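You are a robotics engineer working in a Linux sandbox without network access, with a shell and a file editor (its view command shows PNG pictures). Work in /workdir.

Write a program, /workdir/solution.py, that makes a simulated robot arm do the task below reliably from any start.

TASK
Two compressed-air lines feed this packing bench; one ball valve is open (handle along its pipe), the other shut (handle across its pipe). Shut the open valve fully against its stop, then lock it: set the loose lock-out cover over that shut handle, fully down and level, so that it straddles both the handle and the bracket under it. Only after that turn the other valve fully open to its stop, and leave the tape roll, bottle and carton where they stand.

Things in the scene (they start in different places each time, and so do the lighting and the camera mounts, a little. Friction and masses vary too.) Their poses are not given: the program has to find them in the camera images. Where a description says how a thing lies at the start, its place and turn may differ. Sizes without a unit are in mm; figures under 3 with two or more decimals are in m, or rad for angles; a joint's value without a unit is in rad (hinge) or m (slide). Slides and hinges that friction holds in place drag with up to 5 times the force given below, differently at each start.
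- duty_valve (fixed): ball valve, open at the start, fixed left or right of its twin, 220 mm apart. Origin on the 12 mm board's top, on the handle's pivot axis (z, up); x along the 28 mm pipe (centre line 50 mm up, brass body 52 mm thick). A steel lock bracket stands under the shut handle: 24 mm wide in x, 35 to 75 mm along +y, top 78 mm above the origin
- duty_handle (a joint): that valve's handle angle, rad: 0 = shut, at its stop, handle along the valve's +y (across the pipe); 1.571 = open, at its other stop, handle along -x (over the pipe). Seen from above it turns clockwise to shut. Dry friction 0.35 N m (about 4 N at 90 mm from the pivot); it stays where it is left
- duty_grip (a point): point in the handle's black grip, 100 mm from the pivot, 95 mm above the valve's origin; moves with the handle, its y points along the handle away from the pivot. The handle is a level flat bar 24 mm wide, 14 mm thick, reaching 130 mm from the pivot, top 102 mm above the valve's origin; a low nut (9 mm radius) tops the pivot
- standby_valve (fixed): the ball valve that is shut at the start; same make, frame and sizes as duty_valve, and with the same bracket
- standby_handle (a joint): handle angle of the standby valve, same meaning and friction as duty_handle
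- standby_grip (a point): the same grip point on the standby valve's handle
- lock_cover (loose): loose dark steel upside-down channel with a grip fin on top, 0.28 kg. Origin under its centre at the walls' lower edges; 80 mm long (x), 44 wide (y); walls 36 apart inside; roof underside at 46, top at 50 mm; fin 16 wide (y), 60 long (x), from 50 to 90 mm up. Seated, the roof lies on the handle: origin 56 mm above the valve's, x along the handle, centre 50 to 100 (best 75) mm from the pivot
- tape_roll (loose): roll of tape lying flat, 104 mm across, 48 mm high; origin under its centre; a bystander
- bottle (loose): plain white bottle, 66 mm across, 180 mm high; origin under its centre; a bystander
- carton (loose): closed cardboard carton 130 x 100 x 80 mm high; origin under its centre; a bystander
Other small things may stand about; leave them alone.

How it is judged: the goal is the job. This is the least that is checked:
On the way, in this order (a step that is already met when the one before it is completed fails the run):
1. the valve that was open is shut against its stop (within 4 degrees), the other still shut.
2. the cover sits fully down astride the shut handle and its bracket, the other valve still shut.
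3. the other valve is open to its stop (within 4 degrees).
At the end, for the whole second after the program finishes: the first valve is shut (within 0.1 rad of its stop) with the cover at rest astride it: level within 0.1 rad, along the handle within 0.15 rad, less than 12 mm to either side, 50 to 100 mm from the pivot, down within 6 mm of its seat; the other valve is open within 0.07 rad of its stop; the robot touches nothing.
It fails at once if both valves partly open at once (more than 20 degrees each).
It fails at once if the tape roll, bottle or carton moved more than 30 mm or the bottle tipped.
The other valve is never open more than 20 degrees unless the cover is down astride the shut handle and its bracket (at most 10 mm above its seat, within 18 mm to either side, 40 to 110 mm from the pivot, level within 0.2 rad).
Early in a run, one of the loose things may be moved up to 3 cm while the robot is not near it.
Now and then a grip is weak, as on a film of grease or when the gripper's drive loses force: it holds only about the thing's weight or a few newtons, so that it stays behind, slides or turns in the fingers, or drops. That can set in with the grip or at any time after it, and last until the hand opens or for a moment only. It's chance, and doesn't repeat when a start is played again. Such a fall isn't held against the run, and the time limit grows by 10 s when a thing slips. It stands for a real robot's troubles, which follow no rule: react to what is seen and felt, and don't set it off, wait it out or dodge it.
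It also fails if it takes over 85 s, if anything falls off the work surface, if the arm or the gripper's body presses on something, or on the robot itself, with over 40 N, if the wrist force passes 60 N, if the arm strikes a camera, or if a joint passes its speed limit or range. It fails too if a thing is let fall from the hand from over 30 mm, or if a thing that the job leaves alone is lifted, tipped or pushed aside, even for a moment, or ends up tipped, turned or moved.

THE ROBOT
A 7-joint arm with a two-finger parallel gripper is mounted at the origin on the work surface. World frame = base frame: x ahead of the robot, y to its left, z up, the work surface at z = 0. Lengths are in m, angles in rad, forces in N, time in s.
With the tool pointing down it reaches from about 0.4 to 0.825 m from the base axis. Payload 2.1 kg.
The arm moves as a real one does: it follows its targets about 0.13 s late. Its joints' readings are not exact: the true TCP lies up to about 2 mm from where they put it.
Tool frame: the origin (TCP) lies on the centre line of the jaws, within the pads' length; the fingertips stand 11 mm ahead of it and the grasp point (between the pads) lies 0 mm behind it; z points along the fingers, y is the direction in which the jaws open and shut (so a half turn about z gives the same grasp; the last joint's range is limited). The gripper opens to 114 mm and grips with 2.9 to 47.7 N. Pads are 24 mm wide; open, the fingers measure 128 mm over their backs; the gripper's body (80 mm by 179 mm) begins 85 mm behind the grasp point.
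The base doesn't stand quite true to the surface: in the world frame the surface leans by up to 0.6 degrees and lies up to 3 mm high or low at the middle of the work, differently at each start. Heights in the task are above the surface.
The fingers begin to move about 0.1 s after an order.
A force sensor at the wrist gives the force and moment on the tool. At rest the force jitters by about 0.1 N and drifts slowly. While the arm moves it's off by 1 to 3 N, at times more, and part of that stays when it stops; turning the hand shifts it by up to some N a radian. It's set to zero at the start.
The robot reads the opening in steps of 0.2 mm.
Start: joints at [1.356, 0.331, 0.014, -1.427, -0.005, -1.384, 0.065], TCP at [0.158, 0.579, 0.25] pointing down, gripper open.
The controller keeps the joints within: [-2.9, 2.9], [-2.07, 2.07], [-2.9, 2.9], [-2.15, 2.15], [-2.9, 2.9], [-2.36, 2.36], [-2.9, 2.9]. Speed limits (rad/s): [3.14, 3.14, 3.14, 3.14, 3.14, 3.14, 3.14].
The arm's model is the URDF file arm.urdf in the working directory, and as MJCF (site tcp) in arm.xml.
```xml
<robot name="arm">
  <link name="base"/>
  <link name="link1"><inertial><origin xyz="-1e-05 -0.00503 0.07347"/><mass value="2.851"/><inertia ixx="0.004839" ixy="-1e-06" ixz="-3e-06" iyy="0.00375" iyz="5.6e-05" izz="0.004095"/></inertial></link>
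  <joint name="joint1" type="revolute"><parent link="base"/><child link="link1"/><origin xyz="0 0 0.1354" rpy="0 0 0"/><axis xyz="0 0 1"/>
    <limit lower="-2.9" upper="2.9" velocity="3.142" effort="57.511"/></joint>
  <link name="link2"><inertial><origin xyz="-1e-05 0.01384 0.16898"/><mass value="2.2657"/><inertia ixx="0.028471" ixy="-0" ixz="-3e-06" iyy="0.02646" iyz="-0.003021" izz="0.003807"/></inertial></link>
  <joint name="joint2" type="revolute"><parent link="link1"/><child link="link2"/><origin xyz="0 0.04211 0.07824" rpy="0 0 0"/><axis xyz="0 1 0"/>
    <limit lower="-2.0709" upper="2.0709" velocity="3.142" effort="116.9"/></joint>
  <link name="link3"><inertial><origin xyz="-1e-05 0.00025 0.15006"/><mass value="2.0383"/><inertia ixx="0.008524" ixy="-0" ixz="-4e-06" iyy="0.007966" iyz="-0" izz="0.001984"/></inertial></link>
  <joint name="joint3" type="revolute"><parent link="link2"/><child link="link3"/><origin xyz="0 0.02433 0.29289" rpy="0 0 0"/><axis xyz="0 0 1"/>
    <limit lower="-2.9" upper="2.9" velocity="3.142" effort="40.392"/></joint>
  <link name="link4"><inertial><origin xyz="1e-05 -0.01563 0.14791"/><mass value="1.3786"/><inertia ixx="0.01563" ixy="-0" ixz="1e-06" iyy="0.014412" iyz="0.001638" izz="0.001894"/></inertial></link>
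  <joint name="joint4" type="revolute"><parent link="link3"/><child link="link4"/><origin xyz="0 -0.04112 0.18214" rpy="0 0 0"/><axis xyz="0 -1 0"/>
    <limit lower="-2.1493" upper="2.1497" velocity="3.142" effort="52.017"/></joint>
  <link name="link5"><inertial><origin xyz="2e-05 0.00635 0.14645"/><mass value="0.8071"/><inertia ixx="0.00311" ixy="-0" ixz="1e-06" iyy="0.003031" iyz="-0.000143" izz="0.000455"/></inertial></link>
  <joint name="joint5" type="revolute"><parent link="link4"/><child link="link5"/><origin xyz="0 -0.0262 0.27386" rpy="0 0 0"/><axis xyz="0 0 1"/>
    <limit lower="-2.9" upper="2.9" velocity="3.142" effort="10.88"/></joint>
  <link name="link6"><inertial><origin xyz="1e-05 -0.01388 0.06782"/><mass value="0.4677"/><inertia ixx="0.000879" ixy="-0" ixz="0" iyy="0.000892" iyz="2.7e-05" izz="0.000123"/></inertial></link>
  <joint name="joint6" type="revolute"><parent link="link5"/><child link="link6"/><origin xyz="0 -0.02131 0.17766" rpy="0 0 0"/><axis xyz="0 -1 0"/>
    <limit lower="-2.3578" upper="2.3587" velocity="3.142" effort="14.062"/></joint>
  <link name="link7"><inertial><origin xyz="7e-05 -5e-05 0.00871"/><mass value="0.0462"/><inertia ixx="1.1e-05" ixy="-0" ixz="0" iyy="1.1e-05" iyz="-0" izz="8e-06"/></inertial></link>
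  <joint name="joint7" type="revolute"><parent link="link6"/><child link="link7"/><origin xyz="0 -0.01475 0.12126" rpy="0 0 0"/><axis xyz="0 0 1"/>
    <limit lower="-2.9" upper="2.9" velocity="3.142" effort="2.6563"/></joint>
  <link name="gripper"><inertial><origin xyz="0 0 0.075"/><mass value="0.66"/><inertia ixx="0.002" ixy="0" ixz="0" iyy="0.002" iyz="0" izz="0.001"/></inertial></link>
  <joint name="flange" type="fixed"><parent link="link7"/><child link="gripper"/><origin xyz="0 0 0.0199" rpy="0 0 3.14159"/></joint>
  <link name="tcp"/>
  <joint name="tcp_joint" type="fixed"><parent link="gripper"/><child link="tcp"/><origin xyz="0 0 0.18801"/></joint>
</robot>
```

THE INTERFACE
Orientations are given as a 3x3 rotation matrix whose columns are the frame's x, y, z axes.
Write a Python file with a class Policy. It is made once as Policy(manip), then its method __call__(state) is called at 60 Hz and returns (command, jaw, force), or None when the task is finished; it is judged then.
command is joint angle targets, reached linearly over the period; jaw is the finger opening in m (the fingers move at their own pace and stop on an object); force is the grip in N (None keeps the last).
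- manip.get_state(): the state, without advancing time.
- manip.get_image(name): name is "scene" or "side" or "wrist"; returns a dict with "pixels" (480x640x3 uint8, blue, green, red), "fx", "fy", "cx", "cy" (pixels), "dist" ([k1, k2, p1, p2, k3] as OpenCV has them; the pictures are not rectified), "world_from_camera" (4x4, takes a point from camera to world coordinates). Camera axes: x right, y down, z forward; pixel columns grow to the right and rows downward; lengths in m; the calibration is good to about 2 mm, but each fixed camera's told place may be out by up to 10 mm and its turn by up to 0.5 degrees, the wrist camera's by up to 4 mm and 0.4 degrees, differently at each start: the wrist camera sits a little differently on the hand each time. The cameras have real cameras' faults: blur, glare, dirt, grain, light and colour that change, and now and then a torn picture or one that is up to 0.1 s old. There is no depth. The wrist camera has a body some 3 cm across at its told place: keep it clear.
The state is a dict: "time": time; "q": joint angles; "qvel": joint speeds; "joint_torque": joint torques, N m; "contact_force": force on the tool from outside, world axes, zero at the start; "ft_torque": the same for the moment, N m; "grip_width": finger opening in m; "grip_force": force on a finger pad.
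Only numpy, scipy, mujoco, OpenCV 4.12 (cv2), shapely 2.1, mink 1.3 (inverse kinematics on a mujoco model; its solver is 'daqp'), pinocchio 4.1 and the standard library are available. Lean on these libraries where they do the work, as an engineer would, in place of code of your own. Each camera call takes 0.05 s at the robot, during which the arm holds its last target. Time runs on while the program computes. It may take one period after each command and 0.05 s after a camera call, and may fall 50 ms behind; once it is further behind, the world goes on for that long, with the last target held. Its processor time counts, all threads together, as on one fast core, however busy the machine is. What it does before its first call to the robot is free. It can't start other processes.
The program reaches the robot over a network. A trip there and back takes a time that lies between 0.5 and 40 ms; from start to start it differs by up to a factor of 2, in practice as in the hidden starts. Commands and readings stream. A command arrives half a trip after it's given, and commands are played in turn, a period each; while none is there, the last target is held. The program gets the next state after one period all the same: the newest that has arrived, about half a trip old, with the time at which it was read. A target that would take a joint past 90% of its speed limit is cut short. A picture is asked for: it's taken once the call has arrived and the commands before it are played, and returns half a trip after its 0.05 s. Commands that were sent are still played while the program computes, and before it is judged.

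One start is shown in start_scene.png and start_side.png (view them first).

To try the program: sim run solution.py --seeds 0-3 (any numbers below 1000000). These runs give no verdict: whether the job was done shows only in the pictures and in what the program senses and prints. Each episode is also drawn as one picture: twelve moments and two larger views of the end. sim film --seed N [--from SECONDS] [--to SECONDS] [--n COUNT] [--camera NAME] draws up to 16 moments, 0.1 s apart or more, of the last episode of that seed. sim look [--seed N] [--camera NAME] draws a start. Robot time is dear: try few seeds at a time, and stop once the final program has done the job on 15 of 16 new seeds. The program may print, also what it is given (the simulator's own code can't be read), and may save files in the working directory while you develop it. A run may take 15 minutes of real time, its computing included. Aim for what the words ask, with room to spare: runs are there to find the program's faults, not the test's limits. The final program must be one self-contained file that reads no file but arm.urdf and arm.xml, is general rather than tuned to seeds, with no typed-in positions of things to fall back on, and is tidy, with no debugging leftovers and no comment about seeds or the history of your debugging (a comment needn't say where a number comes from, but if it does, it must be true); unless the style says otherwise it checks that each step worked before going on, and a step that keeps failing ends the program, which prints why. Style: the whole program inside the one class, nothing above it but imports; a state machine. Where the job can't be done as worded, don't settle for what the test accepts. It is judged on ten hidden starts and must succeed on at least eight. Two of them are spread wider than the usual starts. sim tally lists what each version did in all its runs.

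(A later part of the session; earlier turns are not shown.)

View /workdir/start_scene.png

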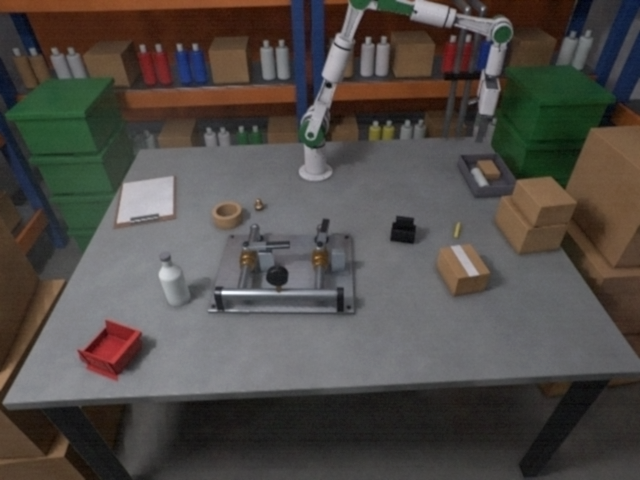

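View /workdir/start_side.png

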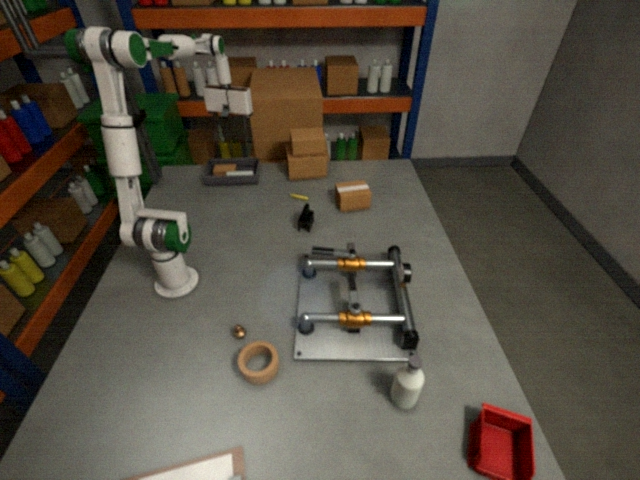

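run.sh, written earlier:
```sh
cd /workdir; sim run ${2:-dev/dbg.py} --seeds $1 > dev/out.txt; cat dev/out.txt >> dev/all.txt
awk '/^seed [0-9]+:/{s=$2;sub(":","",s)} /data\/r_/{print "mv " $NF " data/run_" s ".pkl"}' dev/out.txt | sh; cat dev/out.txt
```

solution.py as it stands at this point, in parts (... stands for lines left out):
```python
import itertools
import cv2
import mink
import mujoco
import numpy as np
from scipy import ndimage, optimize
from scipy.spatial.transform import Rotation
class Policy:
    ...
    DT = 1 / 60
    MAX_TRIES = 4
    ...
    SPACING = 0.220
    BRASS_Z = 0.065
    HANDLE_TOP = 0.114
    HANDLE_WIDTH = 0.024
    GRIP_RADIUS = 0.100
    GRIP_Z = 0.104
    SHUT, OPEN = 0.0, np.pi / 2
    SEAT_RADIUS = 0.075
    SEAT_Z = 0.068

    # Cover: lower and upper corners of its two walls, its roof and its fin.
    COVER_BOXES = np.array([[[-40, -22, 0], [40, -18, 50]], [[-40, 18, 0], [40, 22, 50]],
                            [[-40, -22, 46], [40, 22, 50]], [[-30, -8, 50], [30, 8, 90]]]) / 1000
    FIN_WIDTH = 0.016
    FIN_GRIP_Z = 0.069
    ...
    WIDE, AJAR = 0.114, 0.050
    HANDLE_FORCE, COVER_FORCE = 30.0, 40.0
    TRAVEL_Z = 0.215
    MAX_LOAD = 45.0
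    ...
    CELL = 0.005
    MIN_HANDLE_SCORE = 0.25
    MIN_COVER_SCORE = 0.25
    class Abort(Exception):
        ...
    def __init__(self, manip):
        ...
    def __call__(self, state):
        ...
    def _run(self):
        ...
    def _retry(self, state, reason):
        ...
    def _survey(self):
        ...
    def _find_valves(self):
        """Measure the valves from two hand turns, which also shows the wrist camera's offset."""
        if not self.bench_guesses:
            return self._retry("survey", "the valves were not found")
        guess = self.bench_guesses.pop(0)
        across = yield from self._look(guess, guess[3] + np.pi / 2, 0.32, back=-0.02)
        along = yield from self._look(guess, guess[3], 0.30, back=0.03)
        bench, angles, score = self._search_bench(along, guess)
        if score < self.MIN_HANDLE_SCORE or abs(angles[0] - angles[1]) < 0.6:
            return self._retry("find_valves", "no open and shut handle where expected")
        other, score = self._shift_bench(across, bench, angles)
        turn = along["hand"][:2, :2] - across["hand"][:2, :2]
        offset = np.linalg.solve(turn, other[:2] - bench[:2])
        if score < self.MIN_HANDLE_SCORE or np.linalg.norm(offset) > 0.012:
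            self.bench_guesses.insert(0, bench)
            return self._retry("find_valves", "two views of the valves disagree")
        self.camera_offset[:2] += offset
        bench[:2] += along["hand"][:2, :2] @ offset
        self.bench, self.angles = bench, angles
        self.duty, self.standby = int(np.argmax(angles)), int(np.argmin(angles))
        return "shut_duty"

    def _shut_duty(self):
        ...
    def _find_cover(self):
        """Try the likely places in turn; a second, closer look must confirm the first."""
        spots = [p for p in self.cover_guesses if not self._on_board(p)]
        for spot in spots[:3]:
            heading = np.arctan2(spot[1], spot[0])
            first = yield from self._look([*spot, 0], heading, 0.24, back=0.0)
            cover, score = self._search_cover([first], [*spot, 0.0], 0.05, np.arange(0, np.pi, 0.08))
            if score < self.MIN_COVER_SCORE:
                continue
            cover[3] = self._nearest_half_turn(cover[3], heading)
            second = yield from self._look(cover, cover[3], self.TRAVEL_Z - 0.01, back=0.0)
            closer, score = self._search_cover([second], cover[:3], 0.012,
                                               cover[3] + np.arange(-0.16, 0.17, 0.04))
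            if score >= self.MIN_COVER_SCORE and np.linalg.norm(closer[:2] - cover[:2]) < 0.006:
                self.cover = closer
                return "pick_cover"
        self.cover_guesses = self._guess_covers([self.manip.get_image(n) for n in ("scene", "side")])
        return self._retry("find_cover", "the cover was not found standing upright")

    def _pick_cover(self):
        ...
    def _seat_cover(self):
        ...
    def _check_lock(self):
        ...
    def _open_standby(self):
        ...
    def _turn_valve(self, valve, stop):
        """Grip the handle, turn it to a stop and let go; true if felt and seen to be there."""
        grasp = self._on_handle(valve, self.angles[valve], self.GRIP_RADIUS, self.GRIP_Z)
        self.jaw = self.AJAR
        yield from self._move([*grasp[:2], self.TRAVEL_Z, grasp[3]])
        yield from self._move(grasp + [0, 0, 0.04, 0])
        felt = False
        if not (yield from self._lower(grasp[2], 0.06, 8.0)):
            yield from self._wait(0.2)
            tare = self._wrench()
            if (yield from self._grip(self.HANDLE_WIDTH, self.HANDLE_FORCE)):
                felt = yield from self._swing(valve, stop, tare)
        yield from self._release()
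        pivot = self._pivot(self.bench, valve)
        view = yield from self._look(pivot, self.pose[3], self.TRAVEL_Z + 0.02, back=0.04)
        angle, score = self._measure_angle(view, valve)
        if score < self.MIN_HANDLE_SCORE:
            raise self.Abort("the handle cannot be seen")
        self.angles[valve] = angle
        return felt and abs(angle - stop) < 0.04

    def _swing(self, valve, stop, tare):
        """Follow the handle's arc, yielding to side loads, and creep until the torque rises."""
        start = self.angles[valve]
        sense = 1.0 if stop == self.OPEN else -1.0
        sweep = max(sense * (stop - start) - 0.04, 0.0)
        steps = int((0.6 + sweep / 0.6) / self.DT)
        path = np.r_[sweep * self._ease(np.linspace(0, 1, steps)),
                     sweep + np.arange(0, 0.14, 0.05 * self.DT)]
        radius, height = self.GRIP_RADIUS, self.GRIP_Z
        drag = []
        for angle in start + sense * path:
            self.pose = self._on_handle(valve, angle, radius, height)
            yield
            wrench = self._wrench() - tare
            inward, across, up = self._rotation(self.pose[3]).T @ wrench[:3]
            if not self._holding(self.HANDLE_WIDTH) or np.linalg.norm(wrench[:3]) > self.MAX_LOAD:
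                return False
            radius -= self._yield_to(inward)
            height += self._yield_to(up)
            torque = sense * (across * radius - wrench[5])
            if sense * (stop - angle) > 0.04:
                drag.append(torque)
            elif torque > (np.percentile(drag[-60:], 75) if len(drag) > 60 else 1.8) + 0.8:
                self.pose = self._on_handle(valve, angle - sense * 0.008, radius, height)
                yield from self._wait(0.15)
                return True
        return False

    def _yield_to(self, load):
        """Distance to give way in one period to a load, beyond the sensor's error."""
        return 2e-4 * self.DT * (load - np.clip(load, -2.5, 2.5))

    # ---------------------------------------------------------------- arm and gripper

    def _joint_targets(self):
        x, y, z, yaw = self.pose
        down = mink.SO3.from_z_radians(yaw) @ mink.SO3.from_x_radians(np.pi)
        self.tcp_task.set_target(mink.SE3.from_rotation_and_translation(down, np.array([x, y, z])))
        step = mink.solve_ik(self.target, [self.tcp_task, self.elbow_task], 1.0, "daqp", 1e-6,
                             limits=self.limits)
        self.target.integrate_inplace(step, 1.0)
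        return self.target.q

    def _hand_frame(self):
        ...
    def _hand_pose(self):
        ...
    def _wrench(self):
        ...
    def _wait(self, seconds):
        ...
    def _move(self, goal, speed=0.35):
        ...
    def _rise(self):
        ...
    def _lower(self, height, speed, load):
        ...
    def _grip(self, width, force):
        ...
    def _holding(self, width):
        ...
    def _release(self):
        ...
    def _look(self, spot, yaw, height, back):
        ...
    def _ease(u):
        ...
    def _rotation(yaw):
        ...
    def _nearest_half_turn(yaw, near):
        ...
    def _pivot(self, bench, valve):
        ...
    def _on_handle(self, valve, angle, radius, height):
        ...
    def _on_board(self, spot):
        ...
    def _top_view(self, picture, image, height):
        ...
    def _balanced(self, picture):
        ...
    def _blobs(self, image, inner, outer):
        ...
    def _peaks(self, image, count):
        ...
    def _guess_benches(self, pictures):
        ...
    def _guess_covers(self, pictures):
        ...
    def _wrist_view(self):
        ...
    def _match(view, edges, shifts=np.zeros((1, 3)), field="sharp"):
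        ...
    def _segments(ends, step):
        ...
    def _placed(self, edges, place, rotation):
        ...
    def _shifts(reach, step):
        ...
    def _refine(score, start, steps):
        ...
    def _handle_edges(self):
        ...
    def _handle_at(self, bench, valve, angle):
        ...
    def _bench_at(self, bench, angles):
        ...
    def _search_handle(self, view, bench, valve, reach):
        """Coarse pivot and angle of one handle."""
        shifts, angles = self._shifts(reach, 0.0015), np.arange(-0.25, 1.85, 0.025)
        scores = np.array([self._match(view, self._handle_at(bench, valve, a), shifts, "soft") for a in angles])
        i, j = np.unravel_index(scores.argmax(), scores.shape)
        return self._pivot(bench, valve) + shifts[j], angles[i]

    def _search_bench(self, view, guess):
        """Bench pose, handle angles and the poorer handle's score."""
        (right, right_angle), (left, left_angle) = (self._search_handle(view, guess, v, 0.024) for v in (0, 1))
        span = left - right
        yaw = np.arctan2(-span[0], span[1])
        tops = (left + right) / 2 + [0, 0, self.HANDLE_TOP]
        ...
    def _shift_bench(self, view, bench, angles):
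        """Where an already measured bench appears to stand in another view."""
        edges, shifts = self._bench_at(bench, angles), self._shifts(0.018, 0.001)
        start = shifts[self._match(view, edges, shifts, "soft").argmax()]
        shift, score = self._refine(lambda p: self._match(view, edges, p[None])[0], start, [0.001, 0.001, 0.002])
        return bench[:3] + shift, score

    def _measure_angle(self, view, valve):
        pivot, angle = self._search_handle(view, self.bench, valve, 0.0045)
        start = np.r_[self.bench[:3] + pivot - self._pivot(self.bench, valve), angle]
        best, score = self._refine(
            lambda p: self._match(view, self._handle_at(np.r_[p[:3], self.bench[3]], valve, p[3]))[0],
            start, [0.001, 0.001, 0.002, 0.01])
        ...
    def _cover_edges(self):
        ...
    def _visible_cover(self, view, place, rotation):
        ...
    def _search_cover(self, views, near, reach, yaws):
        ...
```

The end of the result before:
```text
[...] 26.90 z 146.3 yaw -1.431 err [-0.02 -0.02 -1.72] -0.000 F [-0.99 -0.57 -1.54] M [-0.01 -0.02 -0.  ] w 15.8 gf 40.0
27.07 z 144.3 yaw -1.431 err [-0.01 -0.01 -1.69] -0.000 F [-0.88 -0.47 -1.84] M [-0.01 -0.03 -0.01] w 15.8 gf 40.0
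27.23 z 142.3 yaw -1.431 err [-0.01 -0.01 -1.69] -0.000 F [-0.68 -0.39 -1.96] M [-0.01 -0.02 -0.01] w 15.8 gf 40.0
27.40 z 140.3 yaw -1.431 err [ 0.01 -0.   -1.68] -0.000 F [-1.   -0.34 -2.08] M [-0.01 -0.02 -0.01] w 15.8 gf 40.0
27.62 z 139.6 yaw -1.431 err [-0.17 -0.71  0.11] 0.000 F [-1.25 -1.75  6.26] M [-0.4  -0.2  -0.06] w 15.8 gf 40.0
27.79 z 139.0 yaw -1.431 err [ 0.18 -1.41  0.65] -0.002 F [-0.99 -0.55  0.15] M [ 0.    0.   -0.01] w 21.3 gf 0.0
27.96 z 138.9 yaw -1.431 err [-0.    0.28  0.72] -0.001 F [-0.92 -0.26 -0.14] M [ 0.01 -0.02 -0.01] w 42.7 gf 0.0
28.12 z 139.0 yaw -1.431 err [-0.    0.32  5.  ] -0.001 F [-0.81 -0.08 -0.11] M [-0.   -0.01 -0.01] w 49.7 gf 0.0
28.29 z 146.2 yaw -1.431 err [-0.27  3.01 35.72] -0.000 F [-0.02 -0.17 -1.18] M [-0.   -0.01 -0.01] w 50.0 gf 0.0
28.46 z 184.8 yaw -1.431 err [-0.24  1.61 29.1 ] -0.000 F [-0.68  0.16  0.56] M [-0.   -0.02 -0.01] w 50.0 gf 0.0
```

```bash
cd /workdir; python3 - <<'E'
s=open('solution.py').read()
a=s.index("    def _swing(");b=s.index("    # ---------------------------------------------------------------- arm and")
s=s[:a]+'''    def _swing(self, valve, stop, tare):
        """Follow the handle's arc, yielding to side loads, and creep until the torque rises."""
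        start = self.angles[valve]
        sense = 1.0 if stop == self.OPEN else -1.0
        sweep = max(sense * (stop - start) - 0.03, 0.0)
        steps = int((0.5 + sweep / 0.6) / self.DT)
        path = np.r_[sweep * self._ease(np.linspace(0, 1, steps)),
                     sweep + np.arange(0, 0.2, 0.08 * self.DT)]
        radius, height = self.GRIP_RADIUS, self.GRIP_Z
        drag = []
        for angle in start + sense * path:
            self.pose = self._on_handle(valve, angle, radius, height)
            self.pose[3] += np.clip(angle, self.SHUT, self.OPEN) - angle
            yield
            wrench = self._wrench() - tare
            inward, across, up = self._rotation(self.pose[3]).T @ wrench[:3]
            if not self._holding(self.HANDLE_WIDTH) or np.linalg.norm(wrench[:3]) > self.MAX_LOAD:
                return False
            radius -= self._give(inward)
            height += self._give(up) / 2
            torque = sense * (across * radius - wrench[5])
            if sense * (stop - angle) > 0.029:
                drag.append(torque)
            elif torque > (np.median(drag[-60:]) if sweep > 0.2 else self.MAX_DRAG) + 0.8:
                return True
        return False

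    def _unload(self, tare):
        """Give way to the load on the hand, so that the arm does not spring when it lets go."""
        for _ in range(30):
            self.pose[:3] += self._give(self._wrench()[:3] - tare[:3]) * [2, 2, 0.5]
            yield

    def _give(self, load):
        """Distance to give way to a load in one period; the sensor's error is let pass."""
        return 8e-4 * self.DT * (load - np.clip(load, -2.0, 2.0))

'''+s[b:]
s=s.replace("""stop, tare)
        yield from self._release()""","""stop, tare)
                yield from self._unload(tare)
        yield from self._release()""")
s=s.replace("    SEAT_RADIUS =","    MAX_DRAG = 1.75\n    SEAT_RADIUS =")
open('solution.py','w').write(s)
E
cat > dev/ov.py <<'E'
import pickle,sys,cv2,numpy as np
sys.path.insert(0,'.');import solution
def load(seed): return pickle.load(open(f'data/run_{seed}.pkl','rb'))
class M:
    def get_image(s,n): return s.im
m=M();P=solution.Policy(m)
def view(im):
    m.im=im;P.reading={'q':im['q'],'time':im['t']};P.camera_offset=im['off'];return P._wrist_view()
def und(im): return cv2.undistort(im['pixels'],np.array([[im['fx'],0,im['cx']],[0,im['fy'],im['cy']],[0,0,1]]),im['dist'])
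def draw(o,v,e,col=(0,0,255)):
    c=(e[0]-v['eye'])@v['axes'];uv=c[:,:2]/c[:,2:]*v['focal']+v['centre']
    for p in uv: cv2.circle(o,(int(p[0]*8),int(p[1]*8)),6,col,-1,cv2.LINE_AA,3)
def sheet(out,n=4,f='m.png',sc=.75):
    out=[cv2.resize(o,None,fx=sc,fy=sc,interpolation=cv2.INTER_AREA) for o in out]
    while len(out)%n: out.append(0*out[0])
    cv2.imwrite(f,np.vstack([np.hstack(out[i:i+n]) for i in range(0,len(out),n)]))
if __name__=='__main__':
  out=[]
  for seed in sys.argv[1:]:
    D=load(seed);P.bench=D['bench']
    for i,im in enumerate(D['ims']):
        if im['name']!='wrist': continue
        o=und(im);v=view(im)
        for n,j,a,r in D['ev']:
            if j!=i: continue
            if n=='_search_bench': draw(o,v,P._bench_at(r[0],r[1]))
            if n=='_measure_angle': draw(o,v,P._handle_at(P.bench,a[0],r[0]))
            if n=='_search_cover': R=P._rotation(r[0][3]);draw(o,v,P._placed(P._visible_cover(v,r[0][:3],R),r[0][:3],R))
        cv2.putText(o,'%s %.1f'%(seed,im['t']),(5,470),0,1,(0,255,255),2);out.append(o)
  sheet(out,5,sc=.62)
E
sh dev/run.sh 2-7; python3 dev/ov.py 2 3 4
```

View /workdir/m.png

```text
seed 2: ran (41.77 s, 0.36 s of it while the program computed)
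  peaks (forces smoothed over 0.04 s; joint_speed as a share of its limit): {'wrist_N': 14.7, 'joint_speed': 0.5}
  printed:
    5.2 _search_bench [ 0.6699 -0.0538 -0.001  -0.1239] [0.0505 1.4823] 0.5076 cpu 0.20
    5.2 _shift_bench [ 0.6731 -0.0555 -0.0006] 0.5043 cpu 0.01
    8.1 _grip True [ 0.5888  0.0784  0.1035 -0.204 ] w 0.0239 [ 0.9  0.7 -0.1] 
    11.8 _swing True [ 0.6969  0.155   0.1041 -1.693 ] w 0.0239 [-7.2 -0.7  4.4] [ 0.6983  0.1553  0.1035 -1.6947]
    14.0 _measure_angle 0.0134 0.6053 cpu 0.02
    16.7 _search_cover [0.4366 0.3712 0.0002 0.4705] 0.663 cpu 0.12
    17.6 _search_cover [ 0.4358  0.3713 -0.002   0.4768] 0.5835 cpu 0.03
    19.7 _grip True [0.4359 0.3714 0.0671 0.4769] w 0.0158 [-0.  -0.3 -0.3] 
    26.4 _lower True [0.6952 0.1304 0.1336 1.4468] w 0.0158 [-0.1  0.2  2.3] 
    28.1 _search_cover [ 0.6952  0.1286  0.0621 -1.7007] 0.5804 cpu 0.04
    32.9 _grip True [ 0.6668 -0.0625  0.1036 -1.6464] w 0.0239 [-0.   0.1  0.1] 
    38.1 _swing True [ 0.5605 -0.1486  0.1029 -0.1058] w 0.0239 [ 1.6 14.3 -2.1] [ 0.5596 -0.1499  0.1035 -0.1239]
    40.4 _measure_angle 1.5727 0.5696 cpu 0.01
    Done: first valve shut and locked, second valve open.
    offset [ 0.0024 -0.001   0.    ] data/r_1e11d4b08fdf.pkl
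seed 3: ran (41.12 s, 0.38 s of it while the program computed)
  peaks (forces smoothed over 0.04 s; joint_speed as a share of its limit): {'wrist_N': 16.65, 'joint_speed': 0.51}
  printed:
    5.3 _search_bench [ 0.6268 -0.1091 -0.0015  0.0284] [0.073  1.4515] 0.5151 cpu 0.22
    5.3 _shift_bench [ 0.6261 -0.1092 -0.0012] 0.5536 cpu 0.01
    8.2 _grip True [ 0.5239  0.0102  0.1033 -0.0858] w 0.0239 [ 0.1 -0.1 -0.3] 
    12.9 _swing True [ 0.6214  0.1013  0.104  -1.5502] w 0.0242 [-14.9   1.8   6.1] [ 0.6205  0.1004  0.1033 -1.5424]
    15.2 _measure_angle -0.0063 0.5931 cpu 0.02
    17.2 _search_cover [ 0.471  -0.4162 -0.0036  1.7745] 0.5925 cpu 0.12
    18.5 _search_cover [ 0.4708 -0.4163 -0.0044 -1.3623] 0.5675 cpu 0.03
    20.6 _grip True [ 0.4711 -0.4163  0.0648 -1.3619] w 0.0158 [ 0.1 -0.3  0.1] 
    27.8 _lower True [ 0.6212  0.0753  0.1356 -1.5422] w 0.0158 [-0.3  0.1  3.6] 
    29.4 _search_cover [ 0.621   0.0746  0.067  -1.5384] 0.6439 cpu 0.03
    32.2 _grip True [ 0.621  -0.1199  0.1034 -1.4753] w 0.0239 [ 2.7 -0.  -0.9] 
    37.5 _swing True [ 0.5305 -0.2209  0.102   0.0434] w 0.0240 [-1.9 15.4  4.5] [ 0.5297 -0.2223  0.1033  0.0284]
    39.8 _measure_angle 1.5825 0.5542 cpu 0.02
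    Done: first valve shut and locked, second valve open.
    offset [-0.0003  0.0004  0.    ] data/r_f58bad733f64.pkl
seed 4: ran (41.53 s, 0.35 s of it while the program computed)
  peaks (forces smoothed over 0.04 s; joint_speed as a share of its limit): {'wrist_N': 12.21, 'joint_speed': 0.5}
  printed:
    5.2 _search_bench [ 0.6218 -0.0879 -0.0015 -0.121 ] [0.0814 1.5073] 0.6068 cpu 0.20
    5.2 _shift_bench [ 0.6207 -0.0863 -0.0041] 0.5915 cpu 0.01
    8.0 _grip True [ 0.5357  0.0407  0.1033 -0.1765] w 0.0239 [0.1 0.8 0.1] 
    12.4 _swing True [ 0.6469  0.1218  0.1024 -1.695 ] w 0.0239 [-9.2  4.2  0.9] [ 0.6458  0.1208  0.1033 -1.6918]
    14.7 _measure_angle 0.0012 0.6752 cpu 0.02
    17.3 _search_cover [ 0.5469  0.3472 -0.0024  0.5599] 0.5722 cpu 0.11
    18.1 _search_cover [ 0.5461  0.3472 -0.0031  0.5579] 0.6014 cpu 0.03
    20.2 _grip True [0.546  0.3475 0.066  0.5575] w 0.0158 [0.1 0.6 0.3] 
    26.6 _lower True [0.6431 0.096  0.1339 1.4499] w 0.0158 [-1.4 -0.1  2.8] 
    28.2 _search_cover [ 0.6436  0.0951  0.0613 -1.6822] 0.5305 cpu 0.04
    33.0 _grip True [ 0.6115 -0.0971  0.1034 -1.6099] w 0.0239 [1.2 0.3 0.1] 
    37.9 _swing True [ 0.5091 -0.1832  0.1042 -0.108 ] w 0.0239 [ 2.9 12.1 -0.8] [ 0.5079 -0.1848  0.1033 -0.121 ]
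    40.2 _measure_angle 1.5908 0.5897 cpu 0.01
    Done: first valve shut and locked, second valve open.
    offset [-0.0014  0.0001  0.    ] data/r_0aace0db0709.pkl
seed 5: ran (40.48 s, 0.37 s of it while the program computed)
  peaks (forces smoothed over 0.04 s; joint_speed as a share of its limit): {'wrist_N': 13.57, 'joint_speed': 0.58}
  printed:
    5.1 _search_bench [ 0.6679 -0.0094 -0.0093 -0.059 ] [1.5967 0.085 ] 0.4323 cpu 0.20
    5.1 _shift_bench [ 0.6661 -0.0061 -0.0086] 0.3859 cpu 0.01
    8.0 _grip True [ 0.559  -0.1108  0.0992 -0.0465] w 0.0240 [1.4 6.  2.4] 
    12.2 _swing True [ 0.6644 -0.0192  0.1    -1.6347] w 0.0239 [-11.5   0.1   1. ] [ 0.6647 -0.0186  0.0993 -1.6298]
    14.5 _measure_angle -0.0072 0.5644 cpu 0.02
    16.2 _search_cover [ 0.4502 -0.377  -0.0056  1.2164] 0.6032 cpu 0.13
    18.0 _search_cover [ 0.4496 -0.3761 -0.01   -1.9289] 0.606 cpu 0.03
    20.1 _grip True [ 0.45   -0.3763  0.0592 -1.9272] w 0.0158 [ 0.4 -0.7  1.1] 
    27.1 _lower True [ 0.6637 -0.0438  0.1297 -1.6297] w 0.0158 [-0.5 -0.4  4.2] 
    28.8 _search_cover [ 0.6633 -0.0439  0.0627 -1.6312] 0.6721 cpu 0.03
    31.7 _grip True [ 0.6715  0.2018  0.0994 -1.5513] w 0.0239 [ 0.7 -0.2 -0.2] 
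    36.8 _swing True [ 0.5716  0.1076  0.0988 -0.0444] w 0.0239 [ 2.6 13.  -0.6] [ 0.572   0.1071  0.0993 -0.059 ]
    39.1 _measure_angle 1.5657 0.6 cpu 0.02
    Done: first valve shut and locked, second valve open.
    offset [-0.0026 -0.0006  0.    ] data/r_e687b9255f69.pkl
seed 6: ran (39.43 s, 0.33 s of it while the program computed)
  peaks (forces smoothed over 0.04 s; joint_speed as a share of its limit): {'wrist_N': 12.48, 'joint_speed': 0.5}
  printed:
    5.1 _search_bench [ 0.5685 -0.0801  0.0019 -0.0247] [1.5741 0.0622] 0.435 cpu 0.18
    5.1 _shift_bench [ 0.5698 -0.079   0.0044] 0.4699 cpu 0.01
    7.9 _grip True [ 0.466  -0.1836  0.1049 -0.0227] w 0.0239 [-0.9  5.   4.4] 
    12.2 _swing True [ 0.5687 -0.0885  0.1043 -1.602 ] w 0.0239 [-11.1   2.6  -1. ] [ 0.5684 -0.0889  0.105  -1.5955]
    14.5 _measure_angle 0.0002 0.6612 cpu 0.02
    16.8 _search_cover [0.5909 0.2742 0.0053 2.8063] 0.5728 cpu 0.12
    18.2 _search_cover [ 0.5905  0.2742  0.0013 -0.3351] 0.5994 cpu 0.03
    20.3 _grip True [ 0.5909  0.2742  0.0705 -0.3347] w 0.0158 [-0.1 -0.1  0.4] 
    26.8 _lower True [ 0.5682 -0.1139  0.1382 -1.595 ] w 0.0158 [-1.1 -0.3  3.2] 
    28.4 _search_cover [ 0.5688 -0.1146  0.0704 -1.5943] 0.6109 cpu 0.03
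    31.4 _grip True [ 0.5702  0.1317  0.1051 -1.5304] w 0.0240 [ 2.5  0.2 -0.8] 
    35.8 _swing True [ 0.4736  0.0356  0.1057 -0.0214] w 0.0239 [ 1.5 11.5  3. ] [ 0.4714  0.0335  0.105  -0.0247]
    38.1 _measure_angle 1.5827 0.6062 cpu 0.01
    Done: first valve shut and locked, second valve open.
    offset [ 0.0001 -0.0012  0.    ] data/r_3ccc859010d4.pkl
seed 7: ran (42.4 s, 0.33 s of it while the program computed)
  peaks (forces smoothed over 0.04 s; joint_speed as a share of its limit): {'wrist_N': 17.3, 'joint_speed': 0.52}
  printed:
    5.2 _search_bench [ 0.6639 -0.0871 -0.0001 -0.0693] [0.0483 1.4539] 0.4835 cpu 0.19
    5.2 _shift_bench [ 0.6639 -0.0878 -0.0003] 0.5377 cpu 0.01
    8.0 _grip True [ 0.5747  0.0459  0.104  -0.1903] w 0.0242 [2.4 4.6 0.4] 
    13.0 _swing True [ 0.6816  0.1238  0.1049 -1.6531] w 0.0240 [-16.    4.    5.4] [ 0.6788  0.1221  0.104  -1.6401]
    15.3 _measure_angle -0.0038 0.5872 cpu 0.01
    17.8 _search_cover [0.3927 0.2312 0.0025 2.1064] 0.6113 cpu 0.10
    19.8 _search_cover [0.3919 0.2313 0.0014 2.1048] 0.5773 cpu 0.03
    21.9 _grip True [0.3922 0.2314 0.0705 2.1044] w 0.0158 [-0.2  0.2  0.6] 
    28.1 _lower True [0.6772 0.0971 0.1384 1.5052] w 0.0158 [-0.1 -0.1  4.2] 
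    29.7 _search_cover [ 0.6769  0.0972  0.0681 -1.6314] 0.5516 cpu 0.03
    34.5 _grip True [ 0.6592 -0.0972  0.104  -1.5949] w 0.0239 [-0.2 -0.3 -0. ] 
    38.8 _swing True [ 0.5563 -0.1882  0.1031 -0.0641] w 0.0239 [ 0.6 10.3 -5.1] [ 0.5569 -0.1902  0.104  -0.0693]
    41.0 _measure_angle 1.5756 0.5859 cpu 0.02
    Done: first valve shut and locked, second valve open.
    offset [0.0004 0.0003 0.    ] data/r_5d4148251239.pkl
seed 2 drawn, picture: /workdir/pics/film_35_2.png
seed 3 drawn, picture: /workdir/pics/film_35_3.png
seed 4 drawn, picture: /workdir/pics/film_35_4.png
seed 5 drawn, picture: /workdir/pics/film_35_5.png
seed 6 drawn, picture: /workdir/pics/film_35_6.png
seed 7 drawn, picture: /workdir/pics/film_35_7.png
6 run
```

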